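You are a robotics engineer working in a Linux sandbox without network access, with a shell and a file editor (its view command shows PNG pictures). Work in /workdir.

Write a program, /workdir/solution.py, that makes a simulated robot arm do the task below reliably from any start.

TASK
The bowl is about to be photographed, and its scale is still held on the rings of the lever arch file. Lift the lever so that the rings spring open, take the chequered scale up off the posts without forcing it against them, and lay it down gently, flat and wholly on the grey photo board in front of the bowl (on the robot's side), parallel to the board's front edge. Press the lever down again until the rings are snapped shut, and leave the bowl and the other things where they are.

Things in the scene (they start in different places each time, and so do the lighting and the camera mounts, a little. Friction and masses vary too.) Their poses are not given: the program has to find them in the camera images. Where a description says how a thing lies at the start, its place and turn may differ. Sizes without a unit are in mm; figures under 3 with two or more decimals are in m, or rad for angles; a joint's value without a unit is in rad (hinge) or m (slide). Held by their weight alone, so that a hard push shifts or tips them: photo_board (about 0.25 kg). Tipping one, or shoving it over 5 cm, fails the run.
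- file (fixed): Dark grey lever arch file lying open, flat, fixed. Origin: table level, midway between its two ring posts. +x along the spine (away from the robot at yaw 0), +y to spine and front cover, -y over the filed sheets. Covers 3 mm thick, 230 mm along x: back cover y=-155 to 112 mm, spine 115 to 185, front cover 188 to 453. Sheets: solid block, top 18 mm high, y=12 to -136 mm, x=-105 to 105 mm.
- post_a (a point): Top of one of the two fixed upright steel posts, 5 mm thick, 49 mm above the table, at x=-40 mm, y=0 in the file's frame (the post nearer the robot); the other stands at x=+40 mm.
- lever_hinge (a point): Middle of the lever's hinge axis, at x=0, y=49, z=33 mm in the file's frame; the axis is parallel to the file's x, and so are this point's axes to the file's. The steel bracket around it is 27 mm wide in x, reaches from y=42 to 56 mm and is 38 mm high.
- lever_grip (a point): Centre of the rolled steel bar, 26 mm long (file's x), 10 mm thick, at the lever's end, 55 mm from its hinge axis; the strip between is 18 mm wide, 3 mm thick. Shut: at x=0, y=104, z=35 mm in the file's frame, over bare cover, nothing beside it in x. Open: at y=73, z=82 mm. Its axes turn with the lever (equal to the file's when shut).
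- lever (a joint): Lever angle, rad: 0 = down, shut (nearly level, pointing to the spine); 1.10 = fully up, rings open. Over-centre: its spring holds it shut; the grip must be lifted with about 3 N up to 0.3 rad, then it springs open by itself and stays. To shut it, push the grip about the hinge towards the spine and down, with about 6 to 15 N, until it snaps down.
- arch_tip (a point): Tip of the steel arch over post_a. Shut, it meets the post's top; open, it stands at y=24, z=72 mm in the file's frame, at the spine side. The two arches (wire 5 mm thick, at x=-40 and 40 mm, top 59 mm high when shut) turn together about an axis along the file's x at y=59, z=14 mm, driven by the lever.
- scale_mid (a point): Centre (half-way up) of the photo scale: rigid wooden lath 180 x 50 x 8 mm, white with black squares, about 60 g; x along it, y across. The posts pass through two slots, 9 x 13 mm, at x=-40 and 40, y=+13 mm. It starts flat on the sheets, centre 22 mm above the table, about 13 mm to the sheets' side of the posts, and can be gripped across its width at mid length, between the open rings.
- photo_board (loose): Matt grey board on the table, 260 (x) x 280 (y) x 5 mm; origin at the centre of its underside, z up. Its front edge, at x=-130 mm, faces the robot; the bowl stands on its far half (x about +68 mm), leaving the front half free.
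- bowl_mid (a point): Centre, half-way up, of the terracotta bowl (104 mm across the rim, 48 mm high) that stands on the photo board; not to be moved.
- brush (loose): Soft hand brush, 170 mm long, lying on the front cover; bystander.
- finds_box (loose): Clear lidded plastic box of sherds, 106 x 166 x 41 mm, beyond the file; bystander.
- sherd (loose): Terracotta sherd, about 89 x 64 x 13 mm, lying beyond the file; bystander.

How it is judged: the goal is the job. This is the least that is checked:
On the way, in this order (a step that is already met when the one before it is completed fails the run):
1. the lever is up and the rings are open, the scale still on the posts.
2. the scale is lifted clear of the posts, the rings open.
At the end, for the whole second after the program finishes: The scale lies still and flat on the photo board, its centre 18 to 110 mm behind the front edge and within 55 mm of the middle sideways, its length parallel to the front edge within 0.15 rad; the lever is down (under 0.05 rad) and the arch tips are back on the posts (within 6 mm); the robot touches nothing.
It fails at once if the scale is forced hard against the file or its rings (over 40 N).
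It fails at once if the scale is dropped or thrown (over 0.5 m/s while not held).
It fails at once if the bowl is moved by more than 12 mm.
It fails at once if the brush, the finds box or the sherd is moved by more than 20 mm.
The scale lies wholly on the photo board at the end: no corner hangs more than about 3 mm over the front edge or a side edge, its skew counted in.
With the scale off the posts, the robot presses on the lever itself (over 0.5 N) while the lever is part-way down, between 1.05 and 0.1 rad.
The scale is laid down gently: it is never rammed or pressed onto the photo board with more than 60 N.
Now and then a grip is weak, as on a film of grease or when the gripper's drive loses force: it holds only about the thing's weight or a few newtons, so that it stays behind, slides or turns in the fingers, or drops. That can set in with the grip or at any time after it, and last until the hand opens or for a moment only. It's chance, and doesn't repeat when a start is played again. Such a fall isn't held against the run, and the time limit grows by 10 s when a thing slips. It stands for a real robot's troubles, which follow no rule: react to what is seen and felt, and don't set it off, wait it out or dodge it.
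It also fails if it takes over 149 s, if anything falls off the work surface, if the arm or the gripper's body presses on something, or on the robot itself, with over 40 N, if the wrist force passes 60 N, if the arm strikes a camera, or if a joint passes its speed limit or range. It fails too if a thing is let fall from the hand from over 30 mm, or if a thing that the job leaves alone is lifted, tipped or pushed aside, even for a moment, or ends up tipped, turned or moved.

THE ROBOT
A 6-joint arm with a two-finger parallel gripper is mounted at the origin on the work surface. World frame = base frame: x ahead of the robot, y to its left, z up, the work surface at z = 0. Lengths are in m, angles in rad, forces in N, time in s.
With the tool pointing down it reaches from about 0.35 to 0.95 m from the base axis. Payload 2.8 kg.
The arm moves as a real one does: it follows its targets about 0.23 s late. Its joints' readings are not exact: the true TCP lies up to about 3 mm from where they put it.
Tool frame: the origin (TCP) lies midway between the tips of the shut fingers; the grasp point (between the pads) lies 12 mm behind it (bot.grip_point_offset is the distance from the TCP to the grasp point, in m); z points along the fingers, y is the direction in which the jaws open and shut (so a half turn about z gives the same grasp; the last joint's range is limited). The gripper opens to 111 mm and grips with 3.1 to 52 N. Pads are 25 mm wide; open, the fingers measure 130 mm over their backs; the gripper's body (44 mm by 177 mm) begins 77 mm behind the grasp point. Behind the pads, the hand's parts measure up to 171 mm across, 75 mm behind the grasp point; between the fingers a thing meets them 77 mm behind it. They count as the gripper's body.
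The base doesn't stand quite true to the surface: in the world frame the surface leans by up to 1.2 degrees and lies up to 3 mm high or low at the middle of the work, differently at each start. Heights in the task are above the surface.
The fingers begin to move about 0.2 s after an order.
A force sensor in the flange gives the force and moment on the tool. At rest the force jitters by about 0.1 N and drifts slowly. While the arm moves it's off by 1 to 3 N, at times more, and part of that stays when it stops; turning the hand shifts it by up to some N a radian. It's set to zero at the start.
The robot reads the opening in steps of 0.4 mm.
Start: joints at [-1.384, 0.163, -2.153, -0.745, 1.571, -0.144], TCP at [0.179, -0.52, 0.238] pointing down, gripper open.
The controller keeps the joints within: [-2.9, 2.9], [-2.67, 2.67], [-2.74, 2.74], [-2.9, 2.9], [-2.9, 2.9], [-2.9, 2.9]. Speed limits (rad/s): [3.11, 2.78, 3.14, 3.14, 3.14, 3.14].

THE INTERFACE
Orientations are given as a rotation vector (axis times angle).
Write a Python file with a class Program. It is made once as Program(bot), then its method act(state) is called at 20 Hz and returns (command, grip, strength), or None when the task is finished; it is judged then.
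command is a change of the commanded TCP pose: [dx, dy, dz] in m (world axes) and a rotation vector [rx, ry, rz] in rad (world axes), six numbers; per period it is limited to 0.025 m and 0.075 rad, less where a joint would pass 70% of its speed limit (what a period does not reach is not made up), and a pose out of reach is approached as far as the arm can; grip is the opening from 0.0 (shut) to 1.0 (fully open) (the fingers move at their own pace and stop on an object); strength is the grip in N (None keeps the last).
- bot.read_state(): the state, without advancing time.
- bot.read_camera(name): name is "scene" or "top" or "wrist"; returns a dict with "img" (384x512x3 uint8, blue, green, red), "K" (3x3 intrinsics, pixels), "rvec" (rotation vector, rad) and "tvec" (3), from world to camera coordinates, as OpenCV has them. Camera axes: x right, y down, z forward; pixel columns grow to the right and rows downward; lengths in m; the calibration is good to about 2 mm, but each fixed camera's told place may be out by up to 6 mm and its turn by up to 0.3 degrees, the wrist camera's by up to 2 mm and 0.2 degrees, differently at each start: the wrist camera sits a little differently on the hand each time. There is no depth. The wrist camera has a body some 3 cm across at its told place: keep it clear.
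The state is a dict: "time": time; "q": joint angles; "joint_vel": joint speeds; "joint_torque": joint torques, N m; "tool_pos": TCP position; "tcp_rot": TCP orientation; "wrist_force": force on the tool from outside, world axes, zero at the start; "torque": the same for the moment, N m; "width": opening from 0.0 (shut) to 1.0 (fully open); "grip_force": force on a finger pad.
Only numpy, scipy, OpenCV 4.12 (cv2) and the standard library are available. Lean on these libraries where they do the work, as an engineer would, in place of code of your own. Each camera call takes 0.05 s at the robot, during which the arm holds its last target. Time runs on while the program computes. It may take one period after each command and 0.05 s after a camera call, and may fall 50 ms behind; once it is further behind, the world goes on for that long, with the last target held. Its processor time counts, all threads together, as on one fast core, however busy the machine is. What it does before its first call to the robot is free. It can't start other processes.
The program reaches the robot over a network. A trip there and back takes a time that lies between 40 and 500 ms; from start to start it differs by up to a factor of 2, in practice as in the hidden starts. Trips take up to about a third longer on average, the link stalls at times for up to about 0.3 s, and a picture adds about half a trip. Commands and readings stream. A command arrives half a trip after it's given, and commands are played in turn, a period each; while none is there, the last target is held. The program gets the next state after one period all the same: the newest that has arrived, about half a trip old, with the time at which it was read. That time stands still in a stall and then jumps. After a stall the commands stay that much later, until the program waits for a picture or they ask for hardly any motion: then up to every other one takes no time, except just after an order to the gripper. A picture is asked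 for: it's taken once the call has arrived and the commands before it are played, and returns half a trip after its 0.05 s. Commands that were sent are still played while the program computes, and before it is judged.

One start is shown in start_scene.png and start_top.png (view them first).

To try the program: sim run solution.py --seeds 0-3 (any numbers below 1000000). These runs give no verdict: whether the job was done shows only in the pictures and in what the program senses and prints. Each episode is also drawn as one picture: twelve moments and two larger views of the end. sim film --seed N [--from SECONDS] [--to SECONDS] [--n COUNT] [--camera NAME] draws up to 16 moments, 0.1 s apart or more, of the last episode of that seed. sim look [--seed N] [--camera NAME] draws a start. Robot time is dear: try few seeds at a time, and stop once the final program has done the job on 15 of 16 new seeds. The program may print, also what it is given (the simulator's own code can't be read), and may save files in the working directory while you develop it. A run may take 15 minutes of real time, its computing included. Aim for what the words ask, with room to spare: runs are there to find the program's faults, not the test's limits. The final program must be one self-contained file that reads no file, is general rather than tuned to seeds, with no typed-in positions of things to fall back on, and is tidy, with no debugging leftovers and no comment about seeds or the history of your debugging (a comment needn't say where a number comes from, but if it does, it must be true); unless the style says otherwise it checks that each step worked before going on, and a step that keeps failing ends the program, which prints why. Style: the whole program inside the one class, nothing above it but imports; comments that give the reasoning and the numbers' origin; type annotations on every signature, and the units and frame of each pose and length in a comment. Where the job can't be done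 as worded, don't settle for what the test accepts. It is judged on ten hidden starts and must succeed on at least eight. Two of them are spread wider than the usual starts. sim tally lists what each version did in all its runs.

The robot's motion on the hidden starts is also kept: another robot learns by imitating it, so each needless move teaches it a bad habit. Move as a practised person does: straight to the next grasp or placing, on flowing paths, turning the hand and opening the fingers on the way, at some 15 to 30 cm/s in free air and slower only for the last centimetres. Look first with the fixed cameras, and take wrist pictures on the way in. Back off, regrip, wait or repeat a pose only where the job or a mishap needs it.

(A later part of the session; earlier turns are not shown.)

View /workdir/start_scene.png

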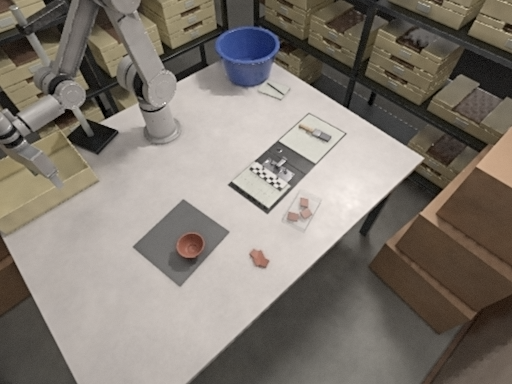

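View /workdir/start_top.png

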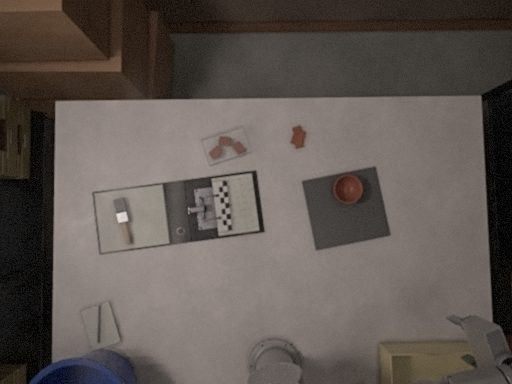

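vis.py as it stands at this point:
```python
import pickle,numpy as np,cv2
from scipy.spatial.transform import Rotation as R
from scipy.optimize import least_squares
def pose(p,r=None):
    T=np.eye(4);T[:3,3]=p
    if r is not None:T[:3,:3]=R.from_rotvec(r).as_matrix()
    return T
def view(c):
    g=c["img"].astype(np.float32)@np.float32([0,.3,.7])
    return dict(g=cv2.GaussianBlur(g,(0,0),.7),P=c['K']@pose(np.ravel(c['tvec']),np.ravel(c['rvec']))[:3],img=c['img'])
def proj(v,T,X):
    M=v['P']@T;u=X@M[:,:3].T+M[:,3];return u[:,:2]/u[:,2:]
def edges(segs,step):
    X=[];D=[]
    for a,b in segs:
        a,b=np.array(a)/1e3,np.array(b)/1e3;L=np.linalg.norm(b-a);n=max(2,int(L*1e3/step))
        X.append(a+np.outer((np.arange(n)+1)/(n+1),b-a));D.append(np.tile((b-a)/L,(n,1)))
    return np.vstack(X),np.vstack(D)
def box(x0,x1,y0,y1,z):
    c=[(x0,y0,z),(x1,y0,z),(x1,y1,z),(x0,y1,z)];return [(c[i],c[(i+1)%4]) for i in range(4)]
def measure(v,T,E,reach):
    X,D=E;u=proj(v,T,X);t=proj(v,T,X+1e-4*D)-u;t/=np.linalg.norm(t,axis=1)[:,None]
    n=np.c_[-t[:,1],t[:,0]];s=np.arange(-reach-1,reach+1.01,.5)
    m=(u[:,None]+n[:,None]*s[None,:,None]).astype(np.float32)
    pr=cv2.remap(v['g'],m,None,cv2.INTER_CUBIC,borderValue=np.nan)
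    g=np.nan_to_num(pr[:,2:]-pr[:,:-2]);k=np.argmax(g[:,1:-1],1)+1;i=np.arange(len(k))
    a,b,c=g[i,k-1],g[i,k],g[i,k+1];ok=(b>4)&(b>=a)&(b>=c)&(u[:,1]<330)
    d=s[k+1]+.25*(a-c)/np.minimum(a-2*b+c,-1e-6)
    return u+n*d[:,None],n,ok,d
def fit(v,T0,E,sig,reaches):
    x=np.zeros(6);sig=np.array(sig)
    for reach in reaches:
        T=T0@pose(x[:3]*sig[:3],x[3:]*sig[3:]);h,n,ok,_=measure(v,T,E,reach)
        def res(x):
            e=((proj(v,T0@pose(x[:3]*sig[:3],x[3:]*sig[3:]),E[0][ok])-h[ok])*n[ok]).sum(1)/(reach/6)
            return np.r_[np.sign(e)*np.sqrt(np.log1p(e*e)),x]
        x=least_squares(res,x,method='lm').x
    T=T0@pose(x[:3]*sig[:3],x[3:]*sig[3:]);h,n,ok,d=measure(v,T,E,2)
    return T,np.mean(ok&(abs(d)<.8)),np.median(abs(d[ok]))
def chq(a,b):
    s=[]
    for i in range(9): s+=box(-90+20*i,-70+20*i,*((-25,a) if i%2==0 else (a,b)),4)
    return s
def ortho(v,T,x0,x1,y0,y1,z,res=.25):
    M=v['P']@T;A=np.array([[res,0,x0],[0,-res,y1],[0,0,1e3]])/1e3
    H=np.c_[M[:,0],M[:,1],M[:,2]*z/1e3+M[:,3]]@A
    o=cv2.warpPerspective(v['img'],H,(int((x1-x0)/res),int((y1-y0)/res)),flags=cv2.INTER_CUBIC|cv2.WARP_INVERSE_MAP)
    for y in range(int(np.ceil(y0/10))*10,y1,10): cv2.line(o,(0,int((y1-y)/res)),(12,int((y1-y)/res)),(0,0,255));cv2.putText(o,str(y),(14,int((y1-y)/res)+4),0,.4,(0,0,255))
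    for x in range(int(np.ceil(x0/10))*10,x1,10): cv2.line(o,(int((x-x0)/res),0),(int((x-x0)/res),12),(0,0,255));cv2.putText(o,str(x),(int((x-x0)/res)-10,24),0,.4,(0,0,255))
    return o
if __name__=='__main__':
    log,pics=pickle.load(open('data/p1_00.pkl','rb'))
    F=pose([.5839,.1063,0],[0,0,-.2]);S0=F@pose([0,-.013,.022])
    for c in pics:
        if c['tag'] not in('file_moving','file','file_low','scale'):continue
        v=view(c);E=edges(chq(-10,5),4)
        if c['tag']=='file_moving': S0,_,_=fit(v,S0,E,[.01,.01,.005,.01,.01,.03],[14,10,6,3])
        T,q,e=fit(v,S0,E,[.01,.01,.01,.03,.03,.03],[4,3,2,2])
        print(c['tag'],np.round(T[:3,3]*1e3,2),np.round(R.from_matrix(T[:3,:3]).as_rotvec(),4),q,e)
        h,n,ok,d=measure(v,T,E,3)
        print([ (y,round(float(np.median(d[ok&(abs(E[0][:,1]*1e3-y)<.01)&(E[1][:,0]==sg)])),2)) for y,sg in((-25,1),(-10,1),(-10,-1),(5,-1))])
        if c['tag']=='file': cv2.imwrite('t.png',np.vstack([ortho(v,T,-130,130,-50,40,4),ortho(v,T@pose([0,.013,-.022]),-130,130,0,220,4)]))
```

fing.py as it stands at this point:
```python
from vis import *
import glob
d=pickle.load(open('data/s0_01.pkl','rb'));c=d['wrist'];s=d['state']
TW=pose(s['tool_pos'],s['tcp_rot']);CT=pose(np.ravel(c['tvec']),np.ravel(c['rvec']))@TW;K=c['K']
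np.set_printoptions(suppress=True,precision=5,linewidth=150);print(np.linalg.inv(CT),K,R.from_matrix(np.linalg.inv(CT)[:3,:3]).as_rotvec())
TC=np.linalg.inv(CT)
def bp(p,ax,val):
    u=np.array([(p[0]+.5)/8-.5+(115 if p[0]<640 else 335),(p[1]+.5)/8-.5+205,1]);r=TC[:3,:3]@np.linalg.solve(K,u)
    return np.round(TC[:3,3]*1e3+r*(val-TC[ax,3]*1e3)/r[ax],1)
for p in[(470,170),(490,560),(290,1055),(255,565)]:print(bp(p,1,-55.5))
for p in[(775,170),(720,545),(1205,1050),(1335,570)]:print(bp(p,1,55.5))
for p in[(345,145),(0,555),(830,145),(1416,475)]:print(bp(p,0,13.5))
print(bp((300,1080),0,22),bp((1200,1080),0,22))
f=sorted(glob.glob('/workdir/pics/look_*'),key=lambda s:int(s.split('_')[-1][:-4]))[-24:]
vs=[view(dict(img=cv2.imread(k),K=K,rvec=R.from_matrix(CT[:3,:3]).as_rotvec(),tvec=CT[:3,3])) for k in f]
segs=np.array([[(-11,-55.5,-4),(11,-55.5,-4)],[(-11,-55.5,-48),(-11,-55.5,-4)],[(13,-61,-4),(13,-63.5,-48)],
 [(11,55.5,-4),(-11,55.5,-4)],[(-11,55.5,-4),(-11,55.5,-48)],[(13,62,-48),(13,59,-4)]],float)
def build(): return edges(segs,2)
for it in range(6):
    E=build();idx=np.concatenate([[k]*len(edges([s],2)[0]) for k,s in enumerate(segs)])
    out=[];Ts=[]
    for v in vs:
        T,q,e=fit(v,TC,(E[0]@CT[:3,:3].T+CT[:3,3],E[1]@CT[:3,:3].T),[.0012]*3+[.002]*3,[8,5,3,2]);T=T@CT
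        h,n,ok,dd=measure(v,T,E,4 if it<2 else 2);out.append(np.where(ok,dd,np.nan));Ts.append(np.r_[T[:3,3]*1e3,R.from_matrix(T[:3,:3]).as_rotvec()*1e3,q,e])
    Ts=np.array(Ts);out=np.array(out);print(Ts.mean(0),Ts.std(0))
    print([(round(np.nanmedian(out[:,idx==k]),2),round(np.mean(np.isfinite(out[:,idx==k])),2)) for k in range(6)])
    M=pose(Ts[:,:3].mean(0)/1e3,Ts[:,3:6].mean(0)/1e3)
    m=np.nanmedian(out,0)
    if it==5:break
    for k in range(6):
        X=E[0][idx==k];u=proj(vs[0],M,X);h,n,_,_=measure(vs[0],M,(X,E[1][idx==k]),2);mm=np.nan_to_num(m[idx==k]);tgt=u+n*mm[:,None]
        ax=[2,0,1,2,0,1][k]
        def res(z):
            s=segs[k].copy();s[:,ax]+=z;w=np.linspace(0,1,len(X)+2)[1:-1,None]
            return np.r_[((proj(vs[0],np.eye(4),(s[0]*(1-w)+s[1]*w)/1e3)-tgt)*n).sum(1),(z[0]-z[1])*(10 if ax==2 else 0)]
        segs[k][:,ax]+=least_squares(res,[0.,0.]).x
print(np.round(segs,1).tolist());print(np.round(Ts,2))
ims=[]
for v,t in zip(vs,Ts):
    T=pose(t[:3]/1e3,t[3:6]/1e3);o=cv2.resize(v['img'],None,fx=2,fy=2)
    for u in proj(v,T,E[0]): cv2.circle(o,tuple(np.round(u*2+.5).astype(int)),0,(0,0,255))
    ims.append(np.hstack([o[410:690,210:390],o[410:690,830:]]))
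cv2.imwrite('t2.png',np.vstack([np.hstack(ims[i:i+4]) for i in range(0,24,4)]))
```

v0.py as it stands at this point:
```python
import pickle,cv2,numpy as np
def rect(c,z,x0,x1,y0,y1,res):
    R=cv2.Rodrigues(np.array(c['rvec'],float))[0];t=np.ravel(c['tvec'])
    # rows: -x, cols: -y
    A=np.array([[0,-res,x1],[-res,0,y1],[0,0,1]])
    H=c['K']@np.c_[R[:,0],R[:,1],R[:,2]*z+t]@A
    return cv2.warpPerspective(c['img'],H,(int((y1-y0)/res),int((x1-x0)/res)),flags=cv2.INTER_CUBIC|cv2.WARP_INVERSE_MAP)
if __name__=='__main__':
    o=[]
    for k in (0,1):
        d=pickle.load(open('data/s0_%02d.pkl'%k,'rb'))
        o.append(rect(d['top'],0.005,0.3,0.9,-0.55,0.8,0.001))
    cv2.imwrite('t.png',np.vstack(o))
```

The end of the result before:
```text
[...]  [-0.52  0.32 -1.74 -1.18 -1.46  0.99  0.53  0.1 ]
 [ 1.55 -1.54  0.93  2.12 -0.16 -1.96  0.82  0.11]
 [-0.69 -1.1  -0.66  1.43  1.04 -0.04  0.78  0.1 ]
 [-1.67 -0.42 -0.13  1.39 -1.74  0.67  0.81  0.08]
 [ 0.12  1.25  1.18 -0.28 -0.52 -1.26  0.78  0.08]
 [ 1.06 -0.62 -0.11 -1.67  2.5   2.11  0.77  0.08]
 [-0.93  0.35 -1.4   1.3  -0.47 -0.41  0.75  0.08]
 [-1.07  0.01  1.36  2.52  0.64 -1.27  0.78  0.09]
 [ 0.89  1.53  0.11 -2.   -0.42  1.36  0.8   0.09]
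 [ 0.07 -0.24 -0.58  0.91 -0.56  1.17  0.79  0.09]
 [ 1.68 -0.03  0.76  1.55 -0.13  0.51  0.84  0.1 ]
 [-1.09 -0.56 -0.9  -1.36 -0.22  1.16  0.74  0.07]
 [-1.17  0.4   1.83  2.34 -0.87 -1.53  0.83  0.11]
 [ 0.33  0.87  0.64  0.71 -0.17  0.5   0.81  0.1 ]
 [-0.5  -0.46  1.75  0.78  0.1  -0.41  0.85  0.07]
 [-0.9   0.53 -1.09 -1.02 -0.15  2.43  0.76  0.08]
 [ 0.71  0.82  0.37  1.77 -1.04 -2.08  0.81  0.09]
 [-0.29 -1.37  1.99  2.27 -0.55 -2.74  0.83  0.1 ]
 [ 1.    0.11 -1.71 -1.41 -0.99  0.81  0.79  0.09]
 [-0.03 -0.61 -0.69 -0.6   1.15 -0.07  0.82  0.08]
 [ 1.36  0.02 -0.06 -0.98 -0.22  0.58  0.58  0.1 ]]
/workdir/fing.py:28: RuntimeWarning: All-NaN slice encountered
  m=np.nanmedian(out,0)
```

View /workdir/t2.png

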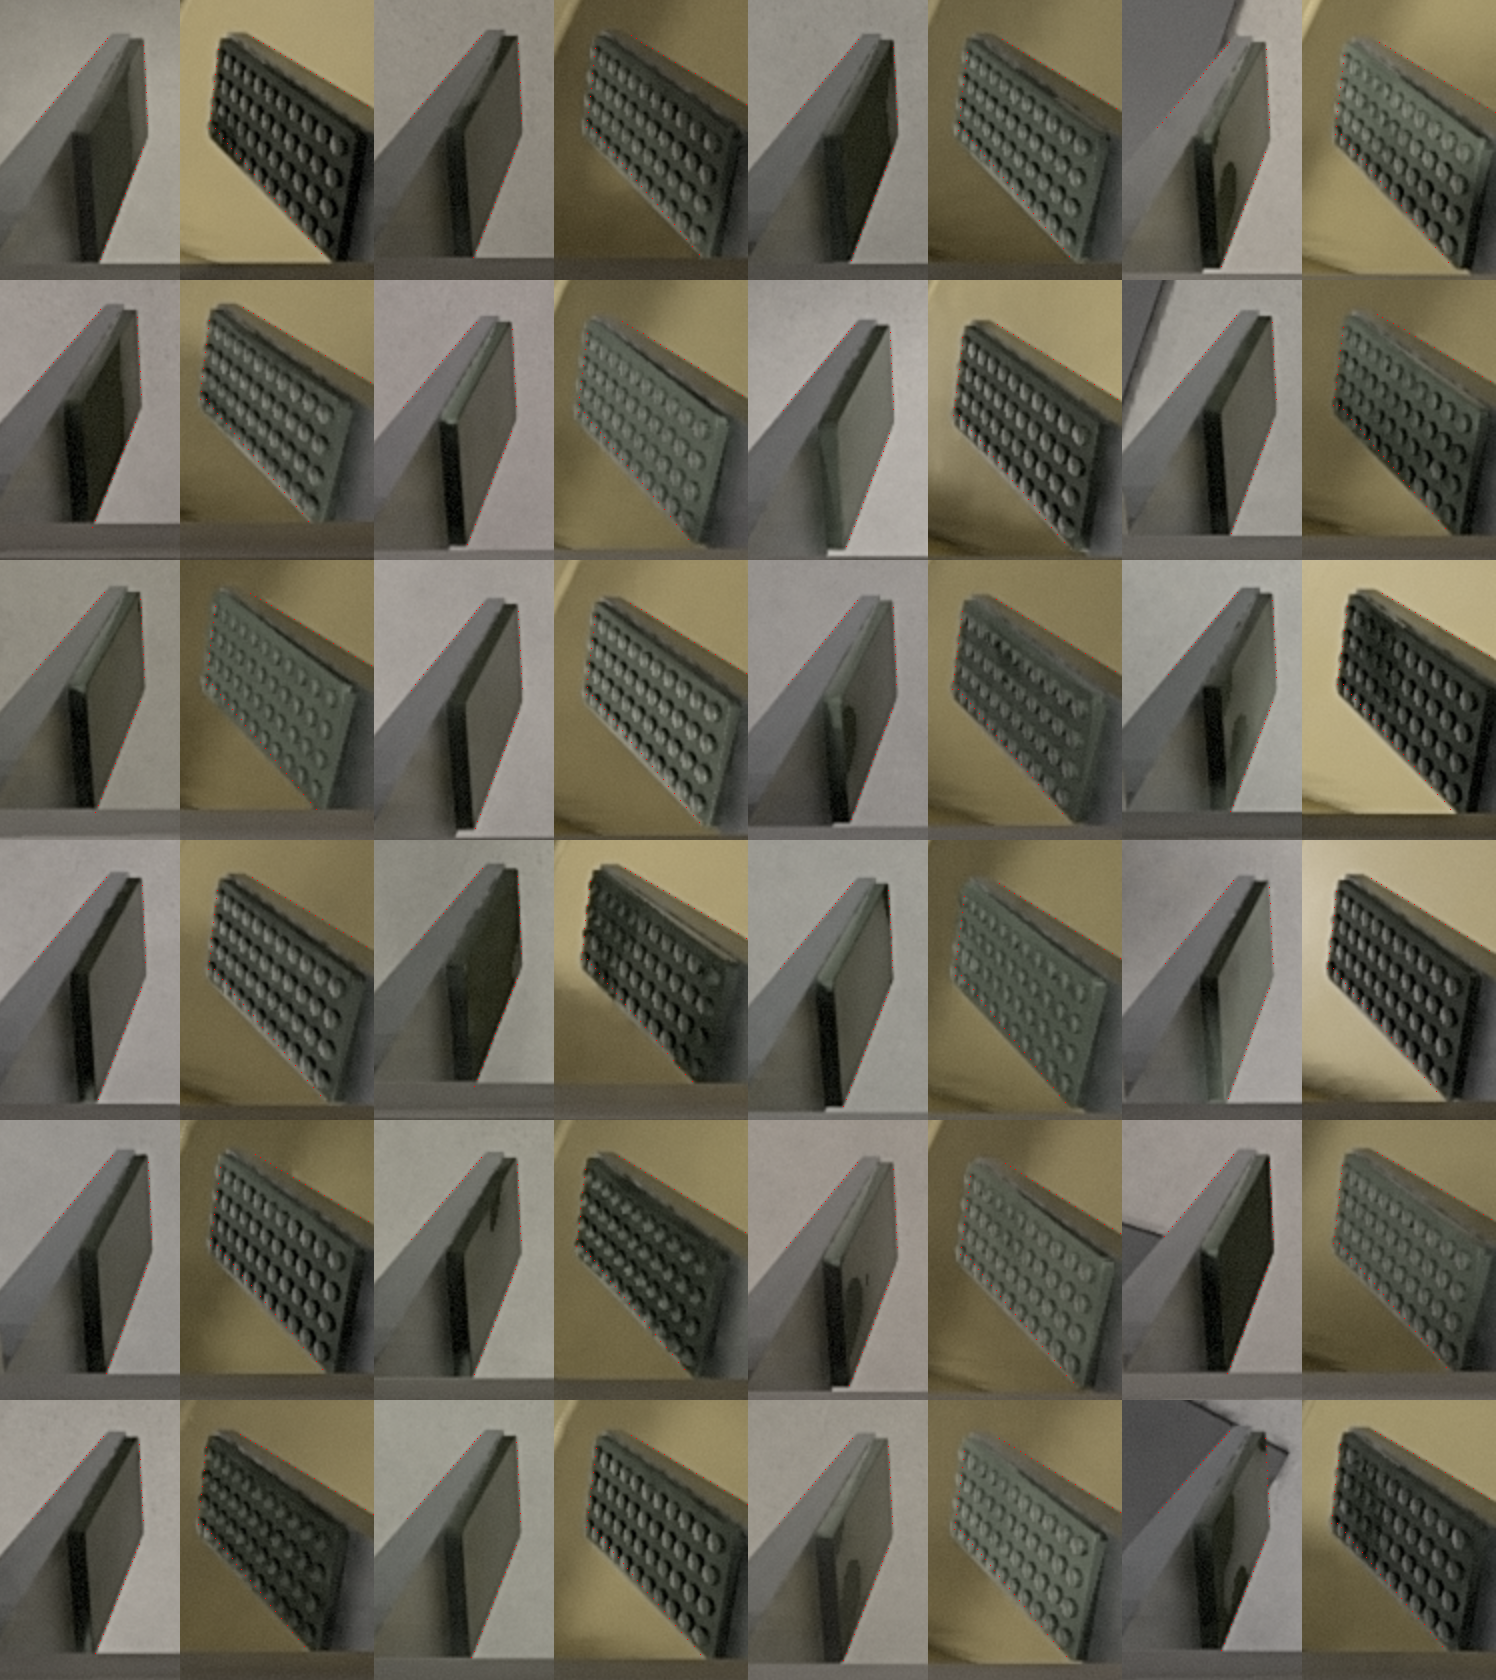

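```bash
cd /workdir; python3 - <<'E'
s=open('vis.py').read()
s=s.replace("def view(c):","def view(c,w=(0,.3,.7)):").replace("np.float32([0,.3,.7])","np.float32(w)")
open('vis.py','w').write(s)
s=open('fing.py').read()
s=s.replace("tvec=CT[:3,3])) for","tvec=CT[:3,3]),W) for").replace("f=sorted(","import sys;W=eval(sys.argv[1])\nf=sorted(")
s=s.replace("(-11,55.5,-4),(-11,55.5,-48)","(-12.3,55.5,-4),(-12.3,55.5,-44)").replace("[(-11,-55.5,-4),(11,-55.5,-4)],[(-11,-55.5,-48),(-11,-55.5,-4)],[(13,-61,-4),(13,-63.5,-48)]","[(-11,-55.5,0),(11,-55.5,0)],[(-12,-55.5,-48),(-12,-55.5,-4)],[(13,-61.7,-4),(13,-64.3,-48)]").replace("(13,62,-48),(13,59,-4)","(13,63.5,-48),(13,61.1,-4)")
s+="""
E=build()
for k in (0,1):
    v=view(dict(img=pickle.load(open('data/s0_%02d.pkl'%k,'rb'))['wrist']['img'],K=K,rvec=R.from_matrix(CT[:3,:3]).as_rotvec(),tvec=CT[:3,3]),W)
    T,q,e=fit(v,TC,(E[0]@CT[:3,:3].T+CT[:3,3],E[1]@CT[:3,:3].T),[.0012]*3+[.002]*3,[8,5,3,2]);T=T@CT;print(T[:3,3]*1e3,q)
"""
open('fing.py','w').write(s)
E
python3 fing.py "(-.5,-.5,2)" 2>&1| tail -31;python3 fing.py "(-.6,.2,1.4)" 2>&1| tail -29
```

```text
[-0.00418 -0.00272  0.03221  0.42622 -0.41415  0.0239   0.86651  0.10416] [0.93155 0.73996 1.03349 1.49267 0.90397 1.3713  0.0746  0.01281]
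[(np.float64(0.0), np.float64(0.98)), (np.float64(-0.0), np.float64(0.92)), (np.float64(-0.0), np.float64(0.91)), (np.float64(-0.01), np.float64(0.97)), (np.float64(0.05), np.float64(0.95)), (np.float64(0.0), np.float64(0.87))]
[-0.00433 -0.00377  0.03217  0.30758 -0.18882  0.04273  0.86651  0.10261] [0.9306  0.73945 1.03623 1.46956 0.86524 1.37819 0.07455 0.01634]
[(np.float64(-0.0), np.float64(0.98)), (np.float64(0.0), np.float64(0.92)), (np.float64(0.0), np.float64(0.91)), (np.float64(0.0), np.float64(0.97)), (np.float64(0.04), np.float64(0.94)), (np.float64(0.01), np.float64(0.87))]
[[[-11.0, -55.5, 0.1], [11.0, -55.5, 0.1]], [[-12.0, -55.5, -48.0], [-12.1, -55.5, -4.0]], [[13.0, -61.7, -4.0], [13.0, -64.3, -48.0]], [[11.0, 55.5, -3.2], [-11.0, 55.5, -3.2]], [[-10.7, 55.5, -4.0], [-10.5, 55.5, -44.0]], [[13.0, 63.5, -48.0], [13.0, 61.1, -4.0]]]
[[-0.01  0.08 -0.41  0.73 -0.87 -0.83  0.94  0.1 ]
 [ 0.75  0.29 -1.08 -0.87 -0.37  1.29  0.9   0.09]
 [-0.5   0.44 -0.03  0.33  0.31  0.19  0.86  0.1 ]
 [-0.54  0.29 -1.67 -1.22 -1.41  0.81  0.66  0.14]
 [ 1.56 -1.53  0.9   2.16 -0.22 -1.89  0.9   0.11]
 [-0.71 -1.11 -0.59  1.6   0.83 -0.09  0.91  0.11]
 [-1.66 -0.4  -0.19  1.61 -2.08  0.96  0.9   0.08]
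 [ 0.04  1.22  1.26 -0.89 -0.46 -0.94  0.93  0.12]
 [ 1.01 -0.63 -0.11 -1.25  1.73  2.65  0.79  0.12]
 [-0.97  0.25 -0.83  2.36 -0.38 -1.85  0.85  0.08]
 [-1.08  0.01  1.28  2.57  0.37 -1.04  0.92  0.11]
 [ 0.86  1.53  0.06 -2.69 -0.12  1.43  0.95  0.1 ]
 [ 0.07 -0.25 -0.54  1.11 -0.48  1.08  0.83  0.08]
 [ 1.67 -0.03  0.7   1.43 -0.15  0.74  0.9   0.08]
 [-1.14 -0.57 -0.9  -1.24 -0.91  1.64  0.81  0.11]
 [-1.19  0.4   1.77  1.84 -0.9  -1.36  0.94  0.12]
 [ 0.33  0.86  0.69  0.07  0.82  0.15  0.85  0.1 ]
 [-0.5  -0.46  1.72  0.33  0.33 -0.49  0.9   0.08]
 [-0.88  0.53 -1.05 -0.91 -0.09  2.02  0.86  0.11]
 [ 0.7   0.82  0.33  1.77 -1.01 -1.96  0.89  0.08]
 [-0.29 -1.37  1.94  1.8   0.05 -2.78  0.91  0.1 ]
 [ 0.99  0.1  -1.7  -1.68 -0.92  0.81  0.9   0.1 ]
 [-0.01 -0.61 -0.66 -0.67  1.63 -0.35  0.86  0.1 ]
 [ 1.38  0.04 -0.12 -0.91 -0.21  0.78  0.66  0.12]]
[-0.77372 -1.29404 -0.1586 ] 0.8425925925925926
[-1.15904  0.52244  0.04122] 0.9166666666666666
[-0.00344 -0.00276  0.03119  0.34563 -0.36694 -0.00053  0.86535  0.10636] [0.93152 0.74092 1.03767 1.52402 0.88342 1.37285 0.07602 0.01911]
[(np.float64(0.0), np.float64(0.98)), (np.float64(0.0), np.float64(0.92)), (np.float64(-0.0), np.float64(0.91)), (np.float64(-0.02), np.float64(0.97)), (np.float64(0.05), np.float64(0.95)), (np.float64(0.0), np.float64(0.87))]
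[[[-11.0, -55.5, 0.1], [11.0, -55.5, 0.1]], [[-12.1, -55.5, -48.0], [-12.1, -55.5, -4.0]], [[13.0, -61.7, -4.0], [13.0, -64.3, -48.0]], [[11.0, 55.5, -3.2], [-11.0, 55.5, -3.2]], [[-10.7, 55.5, -4.0], [-10.6, 55.5, -44.0]], [[13.0, 63.5, -48.0], [13.0, 61.1, -4.0]]]
[[-0.02  0.08 -0.39  0.58 -1.03 -0.89  0.95  0.11]
 [ 0.75  0.29 -1.08 -0.92 -0.44  1.23  0.9   0.08]
 [-0.49  0.45 -0.07  0.33  0.23  0.23  0.84  0.1 ]
 [-0.56  0.29 -1.66 -1.26 -1.52  0.91  0.65  0.17]
 [ 1.57 -1.53  0.91  2.24 -0.31 -1.95  0.91  0.12]
 [-0.7  -1.11 -0.61  1.59  0.7  -0.2   0.92  0.12]
 [-1.66 -0.4  -0.18  1.72 -2.42  0.9   0.9   0.08]
 [ 0.06  1.23  1.22 -0.59 -1.01 -0.95  0.91  0.12]
 [ 1.02 -0.62 -0.11 -1.24  1.62  2.55  0.79  0.12]
 [-0.97  0.26 -0.85  2.39 -0.67 -1.92  0.83  0.09]
 [-1.08  0.    1.31  2.8   0.08 -1.06  0.94  0.11]
 [ 0.87  1.53  0.06 -2.76 -0.14  1.41  0.95  0.09]
 [ 0.08 -0.24 -0.54  1.11 -0.7   1.05  0.83  0.11]
 [ 1.67 -0.03  0.72  1.51 -0.5   0.62  0.89  0.09]
 [-1.15 -0.59 -0.8  -1.36 -0.64  1.25  0.82  0.11]
 [-1.19  0.4   1.78  2.   -1.12 -1.4   0.93  0.11]
 [ 0.33  0.86  0.7   0.08  0.59  0.07  0.86  0.1 ]
 [-0.5  -0.46  1.72  0.52  0.12 -0.47  0.9   0.07]
 [-0.87  0.54 -1.1  -0.81 -0.24  2.2   0.85  0.1 ]
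 [ 0.7   0.82  0.31  1.84 -1.3  -1.98  0.89  0.09]
 [-0.29 -1.37  1.95  1.98 -0.42 -2.79  0.9   0.1 ]
 [ 0.98  0.1  -1.72 -1.73 -0.83  0.88  0.91  0.12]
 [-0.01 -0.61 -0.69 -0.72  1.52 -0.41  0.85  0.11]
 [ 1.38  0.04 -0.1  -1.02 -0.38  0.7   0.66  0.13]]
[-0.76834 -1.29297 -0.14937] 0.8425925925925926
[-1.15486  0.52896  0.02286] 0.9166666666666666
```

```bash
cd /workdir; cat > solution.py <<'E'
from collections.abc import Generator, Sequence
from typing import Any

import cv2
import numpy as np
from scipy.ndimage import gaussian_filter1d
from scipy.optimize import least_squares
from scipy.spatial.transform import Rotation


class Program:
    """Open the file's rings, lay its scale on the photo board, and shut the rings.

    The top camera finds the file and the board to about a centimetre. Wrist pictures
    taken on the way in refine that to about a millimetre by fitting the things' edges.
    The arm is stiff (some 30 N/mm) and a force is felt more than half a second after
    the command that causes it, so heights come from the pictures, and a light grip,
    which slides before it forces anything, supplies the compliance.

    A pose is a 4x4 matrix from a thing's frame to the world frame, in m, unless a
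    comment says otherwise. The frames "file", "scale", "board" and "tool" are the
    task's. Angles are in rad, forces in N, times in s.
    """

    Steps = Generator[np.ndarray, None, Any]  # one command per period, then a result
    View = tuple[np.ndarray, np.ndarray]  # grey picture, 3x4 projection (world m -> px)
    Edges = tuple[np.ndarray, np.ndarray]  # points (m) and directions, thing's frame
    Leg = tuple[np.ndarray, float, float]  # TCP pose, speed (m/s), opening (m)

    PERIOD = 0.05  # s
    TRIES = 4  # per step, before the program gives up
    FULL_OPENING = 0.111  # m
    GRIP = 10.0  # N: the pads then slide well below the 40 N that the scale may bear
    FAST = 0.28  # m/s, in free air
    NEAR = 0.15  # m/s, between the rings and close over things
    SLOW = 0.04  # m/s, for the last centimetre
    TURN_RATE = 1.2  # rad/s, 80% of the limit per period
    ACROSS = -np.pi / 2  # hand's turn that sets the jaws along a frame's x

    # From the task, in m, in the file's frame.
    HINGE = np.array([0.0, 0.049, 0.033])
    LEVER_LENGTH = 0.055
    LEVER_REST = 0.036  # rad above level when shut: the grip is 2 mm above the hinge
    LEVER_TRAVEL = 1.10  # rad
    BAR_LENGTH = 0.026
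    POST_TOP = 0.049
    SCALE_HOME = np.array([0.0, -0.013, 0.022])  # scale's centre, slots centred on posts
    SCALE_WIDTH = 0.050
    SCALE_HALF_THICKNESS = 0.004
    # Scale's centre when laid down, in m, in the board's frame: 65 mm behind the front
    # edge, which leaves 40 mm to that edge and over 50 mm to the bowl.
    SCALE_GOAL = np.array([-0.065, 0.0, 0.009])
    TIP_CLEARANCE = 0.0028  # m, fingertips above the scale's underside
    FINGER_HALF_WIDTH = 0.013  # m, along tool x, measured in wrist pictures

    # Flat sketches for the coarse search, as (x0, x1, y0, y1, shade) in mm in the
    # thing's frame. The first patch is the sketch's extent. What the task does not
    # give (lining, steel plate, chequers) was measured in rectified pictures.
    FILE_SKETCH = ((-135, 135, -175, 473, 1), (-115, 115, -155, 453, 0),
                   (-105, 105, -136, 12, 1), (-109, 109, 194, 447, 1),
                   (-75, 75, 12, 80, 0.6))
    BOARD_SKETCH = ((-155, 155, -165, 165, 1), (-130, 130, -140, 140, 0))
    SCALE_SKETCH = ((-90, 90, -25, 25, 1),
                    *((x, x + 20, -25, -10.4, 0) for x in range(-90, 90, 40)),
                    *((x, x + 20, -10.4, 4.3, 0) for x in range(-70, 70, 40)))
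    # Outline of the open fingers as the wrist camera sees it, in mm in the tool frame,
    # averaged over many wrist pictures.
    FINGER_LINES = (((-11, -55.5, 0.1), (11, -55.5, 0.1)),
                    ((-12.1, -55.5, -48), (-12.1, -55.5, -4)),
                    ((13, -61.7, -4), (13, -64.3, -48)),
                    ((11, 55.5, -3.2), (-11, 55.5, -3.2)),
                    ((-10.7, 55.5, -4), (-10.6, 55.5, -44)),
                    ((13, 63.5, -48), (13, 61.1, -4)))
    BODY_ROW = 330  # px: below this row the wrist picture shows the gripper's body

    def __init__(self, bot: Any) -> None:
        self.bot = bot
        self.state: dict[str, Any] = {}
        self.target = np.eye(4)  # commanded TCP pose
        self.opening = self.FULL_OPENING  # commanded, m
        self.strength = self.GRIP
        self.mount = np.eye(4)  # told wrist camera frame -> true one, m
        self.file = np.eye(4)
        self.board = np.eye(4)
        self.job = self.do_job()

        # Edge models, in mm; each line has its darker side on its left.
        self.finger_edges = self.edges(self.FINGER_LINES, 2)
        self.board_edges = self.edges(self.outline(-130, 130, -140, 140, 5), 6)
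        self.scale_edges = self.edges(
            [line for patch in self.SCALE_SKETCH[1:]
             for line in self.outline(*patch[:4], 4)], 4)
        cover = self.outline(-115, 115, -155, 185, 3)
        sheets = self.outline(105, -105, -136, 12, 18)
        plate = self.outline(75, -75, 20, 80, 5)
        self.file_edges = self.edges(
            [cover[0], cover[1], cover[3], sheets[0], sheets[1], sheets[3], *plate[1:]], 5)

    def act(self, state: dict[str, Any]) -> tuple[np.ndarray, float, float] | None:
        self.state = state
        try:
            command = next(self.job, None)
        except RuntimeError as reason:
            print(f"Stopped: {reason}")
            return None
        if command is None:
            return None
        return command, self.opening / self.FULL_OPENING, self.strength

    # ------------------------------------------------------------------ the job

    def do_job(self) -> Steps:
        self.target = self.pose(self.state["tool_pos"], self.state["tcp_rot"])
        self.survey()
        yield from self.measure_board()
        yield from self.measure_file()
        scale = yield from self.open_rings()
        yield from self.move_scale(scale)
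        yield from self.shut_rings()
        print("Done: the scale is on the board and the rings are shut.")

    def survey(self) -> None:
        """Find the file and the board from above, and calibrate the wrist camera."""
        top = self.look("top")
        self.calibrate_wrist()
        table = self.pose([0.6, 0.0, 0.0])  # middle of the arm's reach
        turns = np.arange(-0.9, 0.91, 0.06)  # both face the robot, roughly
        self.file, file_match = self.search(
            top, self.FILE_SKETCH, 0.005, table, (0.55, 0.95), turns, 0.006)
        self.board, board_match = self.search(
            top, self.BOARD_SKETCH, 0.005, table, (0.40, 0.75), turns, 0.006)
        if min(file_match, board_match) < 0.55:
            raise RuntimeError("the top camera does not show both the file and the board")

    def measure_board(self) -> Steps:
        """Pass over the board on the way to the file, and take its exact pose."""
        for attempt in range(self.TRIES):
            # From here (board frame, m) the wrist camera sees all four edges.
            spot = [-0.03, -0.005, 0.20 + 0.02 * attempt]
            yield from self.glide([(self.hand(self.board, spot, self.ACROSS),
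                                    self.FAST, self.FULL_OPENING)])
            view = yield from self.look_from_wrist()
            rough, _ = self.search(view, self.BOARD_SKETCH, 0.005, self.board,
                                   (0.20, 0.21), np.arange(-0.06, 0.07, 0.03), 0.003)
            board, share = self.fit(view, rough, self.board_edges, 0.01, 0.015, (14, 7, 3, 2))
            if share > 0.45:
                self.board = board
                return
        raise RuntimeError("the wrist camera cannot make out the board's edges")

    def measure_file(self) -> Steps:
        """Take the file's exact pose from a spot on the way to the lever."""
        for attempt in range(self.TRIES):
            # From here (file frame, m) the view runs from the cover's edge to the lever.
            spot = [-0.02, -0.025, 0.18 + 0.02 * attempt]
            yield from self.glide([(self.hand(self.file, spot, self.ACROSS),
                                    self.FAST, self.FULL_OPENING)])
            view = yield from self.look_from_wrist()
            # The chequers cannot be mistaken, and they tie the file down to a few mm.
            home = self.file @ self.pose(self.SCALE_HOME)
            scale = self.find_scale(view, home, 0.13, np.arange(-0.09, 0.1, 0.03))
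            if scale is not None:
                rough = scale @ self.pose(-self.SCALE_HOME)
                file, share = self.fit(view, rough, self.file_edges, 0.004, 0.015, (8, 4, 2))
                if share > 0.4:
                    self.file = file
                    return
        raise RuntimeError("the wrist camera cannot make out the file with its scale")

    def open_rings(self) -> Steps:
        """Lift the lever by the ends of its bar. Returns the scale's pose."""
        narrow = 0.042  # m: the fingers' backs then stay 7 mm inside the arches
        for _ in range(self.TRIES):
            yield from self.glide([
                (self.hand(self.file, [0, 0.085, 0.095], self.ACROSS), self.FAST, narrow),
                (self.at_bar(0.0) @ self.pose([0, 0, -0.015]), self.NEAR, narrow),
                (self.at_bar(0.0), 1.5 * self.SLOW, narrow)])
            legs = []
            if (yield from self.grasp(self.BAR_LENGTH)):
                # Well past the 0.3 rad at which it springs, the lever is let go.
                legs = [(self.at_bar(angle), 0.07, 0.0 if angle < 0.65 else narrow)
                        for angle in np.arange(0.1, 0.81, 0.1)]
            else:
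                yield from self.release(narrow)
            # The hand turns only once its tips are above the open lever (87 mm).
            legs += [(self.hand(self.file, [0, 0.07, 0.105], self.ACROSS), self.NEAR, narrow),
                     (self.hand(self.file, [-0.01, -0.013, 0.11], 0.0), self.FAST, 0.07)]
            yield from self.glide(legs)
            view = yield from self.look_from_wrist()
            self.file, _ = self.fit(view, self.file, self.file_edges, 0.002, 0.001, (5, 3, 2))
            if not self.lever_is_down(view):
                home = self.file @ self.pose(self.SCALE_HOME)
                return self.find_scale(view, home, 0.11, np.arange(-0.06, 0.07, 0.03))
            print("The lever is still down; gripping it again.")
        raise RuntimeError("the lever does not stay up")

    def move_scale(self, scale: np.ndarray | None) -> Steps:
        """Bring the scale from its pose (None: not known) to the board, despite slips."""
        for _ in range(self.TRIES):
            if scale is not None and (yield from self.pick_scale(scale)):
                if (yield from self.carry_scale(scale)) and (yield from self.lay_scale()):
                    return
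            print("The scale is not in the hand; looking for it.")
            scale = yield from self.look_for_scale()
            if scale is not None and self.is_laid(scale):
                return
        raise RuntimeError("the scale could not be brought to the board")

    def pick_scale(self, scale: np.ndarray) -> Steps:
        """Grip the scale across its width. Returns whether it is in the hand."""
        grasp = self.hand(scale, [0, 0, self.TIP_CLEARANCE - self.SCALE_HALF_THICKNESS], 0.0)
        opening = 0.068
        yield from self.glide([(grasp @ self.pose([0, 0, -0.05]), self.NEAR, opening),
                               (grasp @ self.pose([0, 0, -0.012]), self.NEAR, opening),
                               (grasp, self.SLOW, opening)])
        return (yield from self.grasp(self.SCALE_WIDTH))

    def carry_scale(self, scale: np.ndarray) -> Steps:
        """Lift the scale off and bring it to just over its place. False if it slips."""
        start = self.target
        up = self.file[:3, 2]
        legs = [(self.shifted(start, 0.012 * up), 0.025, 0.0),
                (self.shifted(start, 0.041 * up), 0.05, 0.0),
                (self.shifted(start, 0.044 * up - 0.02 * self.file[:3, 1]), self.NEAR, 0.0),
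                (self.over_goal(0.11, 0.035), self.FAST, 0.0),
                (self.over_goal(0.0, 0.015), 0.2, 0.0),
                (self.over_goal(0.0, 0.005), self.SLOW, 0.0),
                (self.over_goal(0.0, -0.0008), 0.015, 0.0)]
        return (yield from self.glide(legs, self.SCALE_WIDTH))

    def lay_scale(self) -> Steps:
        """Make sure by feel that the board bears the scale, and let go."""
        free = self.state["wrist_force"][2]
        for _ in range(10):
            yield from self.settle()
            if not self.holds(self.SCALE_WIDTH):
                return False
            if self.state["wrist_force"][2] - free > 3.0:
                yield from self.release(0.07)
                return True
            yield self.step_to(self.target @ self.pose([0, 0, 0.0007]))
        raise RuntimeError("the board is not felt under the scale")

    def look_for_scale(self) -> Steps:
        raise RuntimeError("todo")
        yield

    def shut_rings(self) -> Steps:
        """Push the lever over with the shut fingers until it snaps down."""
        lifted = self.target @ self.pose([0, 0, -0.04])
        legs = [(lifted, self.NEAR, self.opening),
                (self.hand(self.file, [0, -0.02, 0.095], self.ACROSS), self.FAST, 0.0),
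                (self.on_lever(self.LEVER_TRAVEL + 0.2), self.NEAR, 0.0)]
        legs += [(self.on_lever(angle), 0.06, 0.0) for angle in np.arange(1.1, 0.09, -0.1)]
        yield from self.glide(legs)
        yield from self.settle()
        yield from self.glide([(self.hand(self.file, [0, 0.075, 0.11], self.ACROSS), self.NEAR, 0.06)])
        view = yield from self.look_from_wrist()
        self.lever_is_down(view)
        self.look("top")

    # ------------------------------------------------------------ hand poses

    @staticmethod
    def pose(place: Sequence[float], turn: Sequence[float] = (0, 0, 0)) -> np.ndarray:
        """4x4 matrix from a position (m) and a rotation vector (rad)."""
        matrix = np.eye(4)
        matrix[:3, :3] = cv2.Rodrigues(np.array(turn, float))[0]
        matrix[:3, 3] = np.ravel(place)
        return matrix

    def shifted(self, pose: np.ndarray, offset: np.ndarray) -> np.ndarray:
        """The pose moved by an offset in m along the world's axes."""
        return self.pose(offset) @ pose

    def hand(self, frame: np.ndarray, place: Sequence[float], turn: float) -> np.ndarray:
        """TCP pose pointing down the frame's z, at a place (m) and turn in that frame."""
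        return frame @ self.pose(place, [0, 0, turn]) @ np.diag([1.0, -1.0, -1.0, 1.0])

    def at_bar(self, angle: float) -> np.ndarray:
        """TCP pose that has the lever's bar between the pads at this lever angle."""
        slope = angle + self.LEVER_REST
        bar = self.HINGE + self.LEVER_LENGTH * np.array([0, np.cos(slope), np.sin(slope)])
        return self.hand(self.file, bar - [0, 0, self.bot.grip_point_offset], self.ACROSS)

    def on_lever(self, angle: float) -> np.ndarray:
        """TCP pose with the fingertips' leading edge on the lever at this lever angle.

        The edge bears 44 mm from the hinge, just inside the bar, on the upper face of
        the 3 mm strip. So it pushes square to the lever all the way and cannot jam.
        """
        slope = angle + self.LEVER_REST
        along = np.array([0, np.cos(slope), np.sin(slope)])
        square = np.array([0, -np.sin(slope), np.cos(slope)])
        edge = self.HINGE + 0.044 * along + 0.0015 * square  # file frame, m
        return self.hand(self.file, edge - [0, self.FINGER_HALF_WIDTH, 0], self.ACROSS)

    def over_goal(self, aside: float, height: float) -> np.ndarray:
        """TCP pose that holds the scale off its goal by these m along the board's y, z."""
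        tips = height + self.TIP_CLEARANCE - self.SCALE_HALF_THICKNESS
        return self.hand(self.board, self.SCALE_GOAL + [0, aside, tips], self.ACROSS)

    # ---------------------------------------------------------------- motion

    def step_to(self, pose: np.ndarray) -> np.ndarray:
        """The command that moves the commanded TCP pose to this one."""
        turn = Rotation.from_matrix(pose[:3, :3] @ self.target[:3, :3].T).as_rotvec()
        command = np.r_[pose[:3, 3] - self.target[:3, 3], turn]
        self.target = pose
        return command

    def glide(self, legs: Sequence[Leg], held: float | None = None) -> Steps:
        """Run through the legs in one movement, with rounded corners and soft ends.

        If held is a thing's width (m), the movement ends as soon as that thing is
        gone from the fingers. Returns whether it ran to its end.
        """
        poses = np.array([self.target] + [leg[0] for leg in legs])
        turns = Rotation.from_matrix(poses[:, :3, :3])
        knots = np.c_[poses[:, :3, 3], (turns * turns[0].inv()).as_rotvec()]
        spans = np.diff(knots, axis=0)
        durations = np.maximum(
            np.linalg.norm(spans[:, :3], axis=1) / [leg[1] for leg in legs],
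            np.linalg.norm(spans[:, 3:], axis=1) / self.TURN_RATE)
        times = np.r_[0, np.cumsum(durations + 1e-6)]
        # Smoothing over 3 periods to either side gives the ramps and the corners.
        ticks = np.arange(-2, np.ceil(times[-1] / self.PERIOD) + 4) * self.PERIOD
        path = np.column_stack([np.interp(ticks, times, column) for column in knots.T])
        path = gaussian_filter1d(path, 2.0, axis=0, mode="nearest", radius=3)
        for tick, point in zip(ticks, path):
            if held is not None and not self.holds(held):
                return False
            self.opening = legs[np.searchsorted(times[1:-1], tick)][2]
            pose = self.pose(point[:3], point[3:])
            pose[:3, :3] = pose[:3, :3] @ poses[0, :3, :3]
            yield self.step_to(pose)
        return True

    def pause(self, seconds: float) -> Steps:
        for _ in range(round(seconds / self.PERIOD)):
            yield np.zeros(6)

    def settle(self) -> Steps:
        yield from self.pause(0.9)

    def holds(self, width: float) -> bool:
        """Whether the fingers stand at a thing of this width (m)."""
        return abs(self.state["width"] * self.FULL_OPENING - width) < 0.005

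    def grasp(self, width: float) -> Steps:
        """Shut the fingers. Returns whether they stop on a thing of this width (m)."""
        yield from self.pause(0.1)
        self.opening = 0.0
        for _ in range(round(2.5 / self.PERIOD)):
            yield np.zeros(6)
            if self.holds(width) and self.state["grip_force"] > 0.6 * self.strength:
                return True
            if self.state["width"] * self.FULL_OPENING < width - 0.005:
                return False
        return self.holds(width)

    def release(self, opening: float) -> Steps:
        """Open the fingers to this width (m), with a head start over the arm."""
        self.opening = opening
        yield from self.pause(0.2)

    # ---------------------------------------------------------------- vision

    def look(self, name: str) -> View:
        shot = self.bot.read_camera(name)
        picture = shot["img"].astype(np.float32).mean(axis=2)
        to_camera = self.pose(shot["tvec"], shot["rvec"])
        if name == "wrist":
            picture, to_camera = picture[:self.BODY_ROW], self.mount @ to_camera
        return cv2.GaussianBlur(picture, (0, 0), 0.7), shot["K"] @ to_camera[:3]

    def look_from_wrist(self) -> Steps:
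        """A wrist picture, once the lagging arm has all but stopped."""
        yield from self.pause(0.15)
        return self.look("wrist")

    def calibrate_wrist(self) -> None:
        """Correct the wrist camera's told mount by where it sees the open fingers."""
        shot = self.bot.read_camera("wrist")
        # Red less blue sets the grey-green pads off against table and crate alike.
        picture = shot["img"][:self.BODY_ROW].astype(np.float32) @ np.float32([-0.6, 0.2, 1.4])
        view = cv2.GaussianBlur(picture, (0, 0), 0.7), shot["K"] @ np.eye(4)[:3]
        tool = self.pose(shot["tvec"], shot["rvec"]) @ self.target  # tool -> camera, m
        points, directions = self.finger_edges
        edges = points @ tool[:3, :3].T + tool[:3, 3], directions @ tool[:3, :3].T
        mount, share = self.fit(view, np.eye(4), edges, 0.0012, 0.002, (8, 5, 3, 2))
        if share > 0.5:
            self.mount = mount

    def find_scale(self, view: View, near: np.ndarray, reach: float,
                   turns: np.ndarray) -> np.ndarray | None:
        """The scale's pose, if it lies within reach (m) of the pose near; else None."""
        rough, match = self.search(view, self.SCALE_SKETCH, self.SCALE_HALF_THICKNESS,
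                                   near, (reach, reach), turns, 0.002)
        scale, share = self.fit(view, rough, self.scale_edges, 0.01, 0.004, (8, 5, 3, 2))
        return scale if match > 0.4 and share > 0.5 else None

    def lever_is_down(self, view: View) -> bool:
        return False

    def search(self, view: View, sketch: Sequence[Sequence[float]], height: float,
               near: np.ndarray, reach: tuple[float, float], turns: np.ndarray,
               cell: float) -> tuple[np.ndarray, float]:
        """Slide and turn a sketch over the picture, rectified to a plane.

        The plane lies at height (m) in the frame near, and is searched to reach (m)
        along x and y in cells of that size (m). Returns the best pose and its
        normalised correlation.
        """
        picture, projection = view
        picture = np.log(picture + 10)  # so that shadow does not weaken a match
        patches = np.array(sketch, float)
        x0, x1, y0, y1 = patches[0, :4] / 1000
        x, y = np.meshgrid(np.arange(x0 + cell / 2, x1, cell), np.arange(y0 + cell / 2, y1, cell))
        template = np.zeros(x.shape, np.float32)
        for left, right, low, high, shade in patches / [1000, 1000, 1000, 1000, 1]:
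            template[(x >= left) & (x < right) & (y >= low) & (y < high)] = shade
        size = [round(2 * half / cell) for half in reach]
        cells = np.array([[cell, 0, -reach[0]], [0, cell, -reach[1]], [0, 0, height], [0, 0, 1]])
        best = near, -1.0
        for turn in turns:
            frame = near @ self.pose([0, 0, 0], [0, 0, turn])
            flat = cv2.warpPerspective(picture, projection @ frame @ cells, size,
                                       flags=cv2.INTER_LINEAR | cv2.WARP_INVERSE_MAP,
                                       borderMode=cv2.BORDER_REPLICATE)
            scores = cv2.matchTemplate(flat, template, cv2.TM_CCOEFF_NORMED)
            _, match, _, corner = cv2.minMaxLoc(scores)
            if match > best[1]:
                place = np.array(corner) * cell - reach - [x[0, 0], y[0, 0]]
                best = frame @ self.pose([*place, 0]), match
        return best

    @staticmethod
    def outline(x0: float, x1: float, y0: float, y1: float, z: float) -> list:
        """A level rectangle's four lines: dark inside if x0 < x1, else light inside."""
        corners = [(x0, y0, z), (x1, y0, z), (x1, y1, z), (x0, y1, z)]
        return list(zip(corners, corners[1:] + corners[:1]))

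    @staticmethod
    def edges(lines: Sequence, spacing: float) -> Edges:
        """Points along lines, corners left out. Lines and spacing are in mm."""
        points, directions = [], []
        for start, end in np.array(lines, float):
            length = np.linalg.norm(end - start)
            count = max(2, int(length / spacing))
            points.extend(np.linspace(start, end, count + 2)[1:-1] / 1000)
            directions.extend([(end - start) / length] * count)
        return np.array(points), np.array(directions)

    @staticmethod
    def project(view: View, frame: np.ndarray, points: np.ndarray) -> np.ndarray:
        """Pixels of points given in m in the frame."""
        matrix = view[1] @ frame
        pixels = points @ matrix[:, :3].T + matrix[:, 3]
        return pixels[:, :2] / pixels[:, 2:]

    def trace(self, view: View, frame: np.ndarray, edges: Edges,
              reach: int) -> tuple[np.ndarray, np.ndarray, np.ndarray]:
        """Look up to reach (px) across each edge point for the steepest rise in shade.

        Returns the points' pixels, their normals, and how far along the normal the
        edge lies (px; NaN where there is none).
        """
        points, directions = edges
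        pixels = self.project(view, frame, points)
        along = self.project(view, frame, points + 1e-4 * directions) - pixels
        normals = along[:, ::-1] * [-1, 1] / np.linalg.norm(along, axis=1, keepdims=True)
        steps = np.arange(-reach - 1, reach + 1.1, 0.5)
        rays = pixels[:, None] + normals[:, None] * steps[:, None]
        shades = cv2.remap(view[0], rays.astype(np.float32), None, cv2.INTER_CUBIC,
                           borderValue=np.nan)
        rise = np.nan_to_num(shades[:, 2:] - shades[:, :-2])  # grey levels per px
        peak = np.argmax(rise[:, 1:-1], axis=1) + 1
        before, top, after = (rise[np.arange(len(peak)), peak + k] for k in (-1, 0, 1))
        # A parabola through the peak places the edge between the samples.
        offsets = steps[peak + 1] + 0.25 * (before - after) / np.minimum(
            before - 2 * top + after, -1e-6)
        found = (top > 4) & (top >= before) & (top >= after)  # 4: above the noise
        return pixels, normals, np.where(found, offsets, np.nan)

    def fit(self, view: View, rough: np.ndarray, edges: Edges, shift: float, tilt: float,
            reaches: Sequence[int]) -> tuple[np.ndarray, float]:
        """Refine a pose until its edges lie on the picture's, in ever narrower passes.

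        shift (m) and tilt (rad) say how far off the rough pose may be. Returns the
        pose and the share of the edge points that agree with it.
        """
        spread = np.r_[[shift] * 3, tilt, tilt, 2 * shift / 0.6 if tilt > 0.0025 else tilt]

        def moved(change: np.ndarray) -> np.ndarray:
            return rough @ self.pose(*np.split(change * spread, 2))

        def misfit(change: np.ndarray, points: np.ndarray, seen: np.ndarray,
                   normals: np.ndarray, tolerance: float) -> np.ndarray:
            gaps = self.project(view, moved(change), points) - seen
            errors = np.sum(gaps * normals, axis=1) / tolerance
            # Cauchy loss on the edges, so that hidden ones count little; plain prior.
            return np.r_[np.sign(errors) * np.sqrt(np.log1p(errors ** 2)), change]

        change = np.zeros(6)
        for reach in reaches:
            pixels, normals, offsets = self.trace(view, moved(change), edges, reach)
            found = np.isfinite(offsets)
            seen = pixels + normals * offsets[:, None]
            change = least_squares(
                misfit, change, method="lm", xtol=1e-3, ftol=1e-4,
                args=(edges[0][found], seen[found], normals[found], reach / 5)).x
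        offsets = self.trace(view, moved(change), edges, 2)[2]
        return moved(change), float(np.mean(np.abs(offsets) < 1.0))
E
cat > mkdev.py <<'E'
import sys
extra=open(sys.argv[1]).read() if len(sys.argv)>1 else ''
open('dev.py','w').write(open('solution.py').read()+'''
import pickle,os,time,sys
Base=Program
class Spy:
    def __init__(s,bot,o): s.bot=bot;s.o=o;s.grip_point_offset=bot.grip_point_offset
    def read_state(s): return s.bot.read_state()
    def read_camera(s,n):
        c=s.bot.read_camera(n); s.o.pics.append(dict(c,name=n,t=s.o.state['time'],target=s.o.target.copy(),file=s.o.file.copy(),board=s.o.board.copy(),mount=s.o.mount.copy())); return c
class Program(Base):
    def __init__(s,bot):
        s.pics=[];s.log=[];s.fits=[];s.dirty=0
        super().__init__(Spy(bot,s))
        s.path='/workdir/data/r_%03d.pkl'%len([f for f in os.listdir('/workdir/data') if f.startswith('r_')]);s.path=s.path
        while True:
            try: os.close(os.open(s.path,os.O_CREAT|os.O_EXCL)); break
            except FileExistsError: s.path='/workdir/data/r_%03d.pkl'%(int(s.path[-7:-4])+1)
        s.f=open(s.path,'wb'); print(s.path); s.np=0
    def act(s,st):
        r=super().act(st)
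        g=s.job;names=[]
        while g is not None and getattr(g,'gi_frame',None) is not None: names.append(g.gi_code.co_name); g=g.gi_yieldfrom
        pickle.dump(('s',st,s.target.copy(),s.opening,'/'.join(names[1:])),s.f)
        for p in s.pics[s.np:]: pickle.dump(('p',p),s.f)
        s.np=len(s.pics)
        for p in s.fits: pickle.dump(('f',p),s.f)
        s.fits=[]
        s.f.flush()
        return r
    def fit(s,view,rough,edges,*a):
        T,q=super().fit(view,rough,edges,*a)
        n=[k for k,v in vars(s).items() if v is edges]
        s.fits.append((s.state['time'],n,T,q)); return T,q
    def search(s,view,sk,*a):
        T,q=super().search(view,sk,*a); s.fits.append((s.state['time'],['search%d'%len(sk)],T,q)); return T,q
'''+extra)
E
cat > ana.py <<'E'
import pickle,sys,numpy as np,cv2
from scipy.spatial.transform import Rotation as R
np.set_printoptions(suppress=True,linewidth=170)
def load(k):
    f=open('/workdir/data/r_%03d.pkl'%k,'rb');S=[];P=[];F=[]
    while True:
        try:r=pickle.load(f)
        except EOFError:break
        {'s':S,'p':P,'f':F}[r[0]].append(r[1:] if r[0]=='s' else r[1])
    return S,P,F
if __name__=='__main__':
    k=int(sys.argv[1]);S,P,F=load(k)
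    for t,n,T,q in F: print(round(t,2),n,np.round(T[:3,3]*1e3,1),np.round(R.from_matrix(T[:3,:3]).as_euler('ZYX')[::-1],4),round(q,2))
    im=[cv2.resize(p['img'],None,fx=1.3,fy=1.3,interpolation=cv2.INTER_CUBIC) for p in P[2:]]
    while len(im)%2 or not im: im.append(np.zeros((499,666,3),np.uint8))
    cv2.imwrite('t.png',np.vstack([np.hstack(im[i:i+2]) for i in range(0,len(im),2)]))
    if len(sys.argv)>2:
        a,b,st=float(sys.argv[2]),float(sys.argv[3]),int(sys.argv[4])
        fi=np.linalg.inv([T for t,n,T,q in F if n==['file_edges']][-1]);bi=np.linalg.inv([T for t,n,T,q in F if n==['board_edges']][-1])
        for s,T,o,n in S[::st]:
            if a<=s['time']<=b:
                M=fi if (fi@T)[1,3]>-.15 else bi
                print('%.2f'%s['time'],n.ljust(34),np.round((M@T)[:3,3]*1e3,1),np.round((M@np.r_[s['tool_pos'],1])[:3]*1e3,1),np.round(M[:3,:3]@s['wrist_force'],1),round(o*1e3),round(s['width']*111,1),round(s['grip_force'],1))
E
python3 mkdev.py; sim run dev.py --seeds 0; python3 ana.py 0 7 40 2
```

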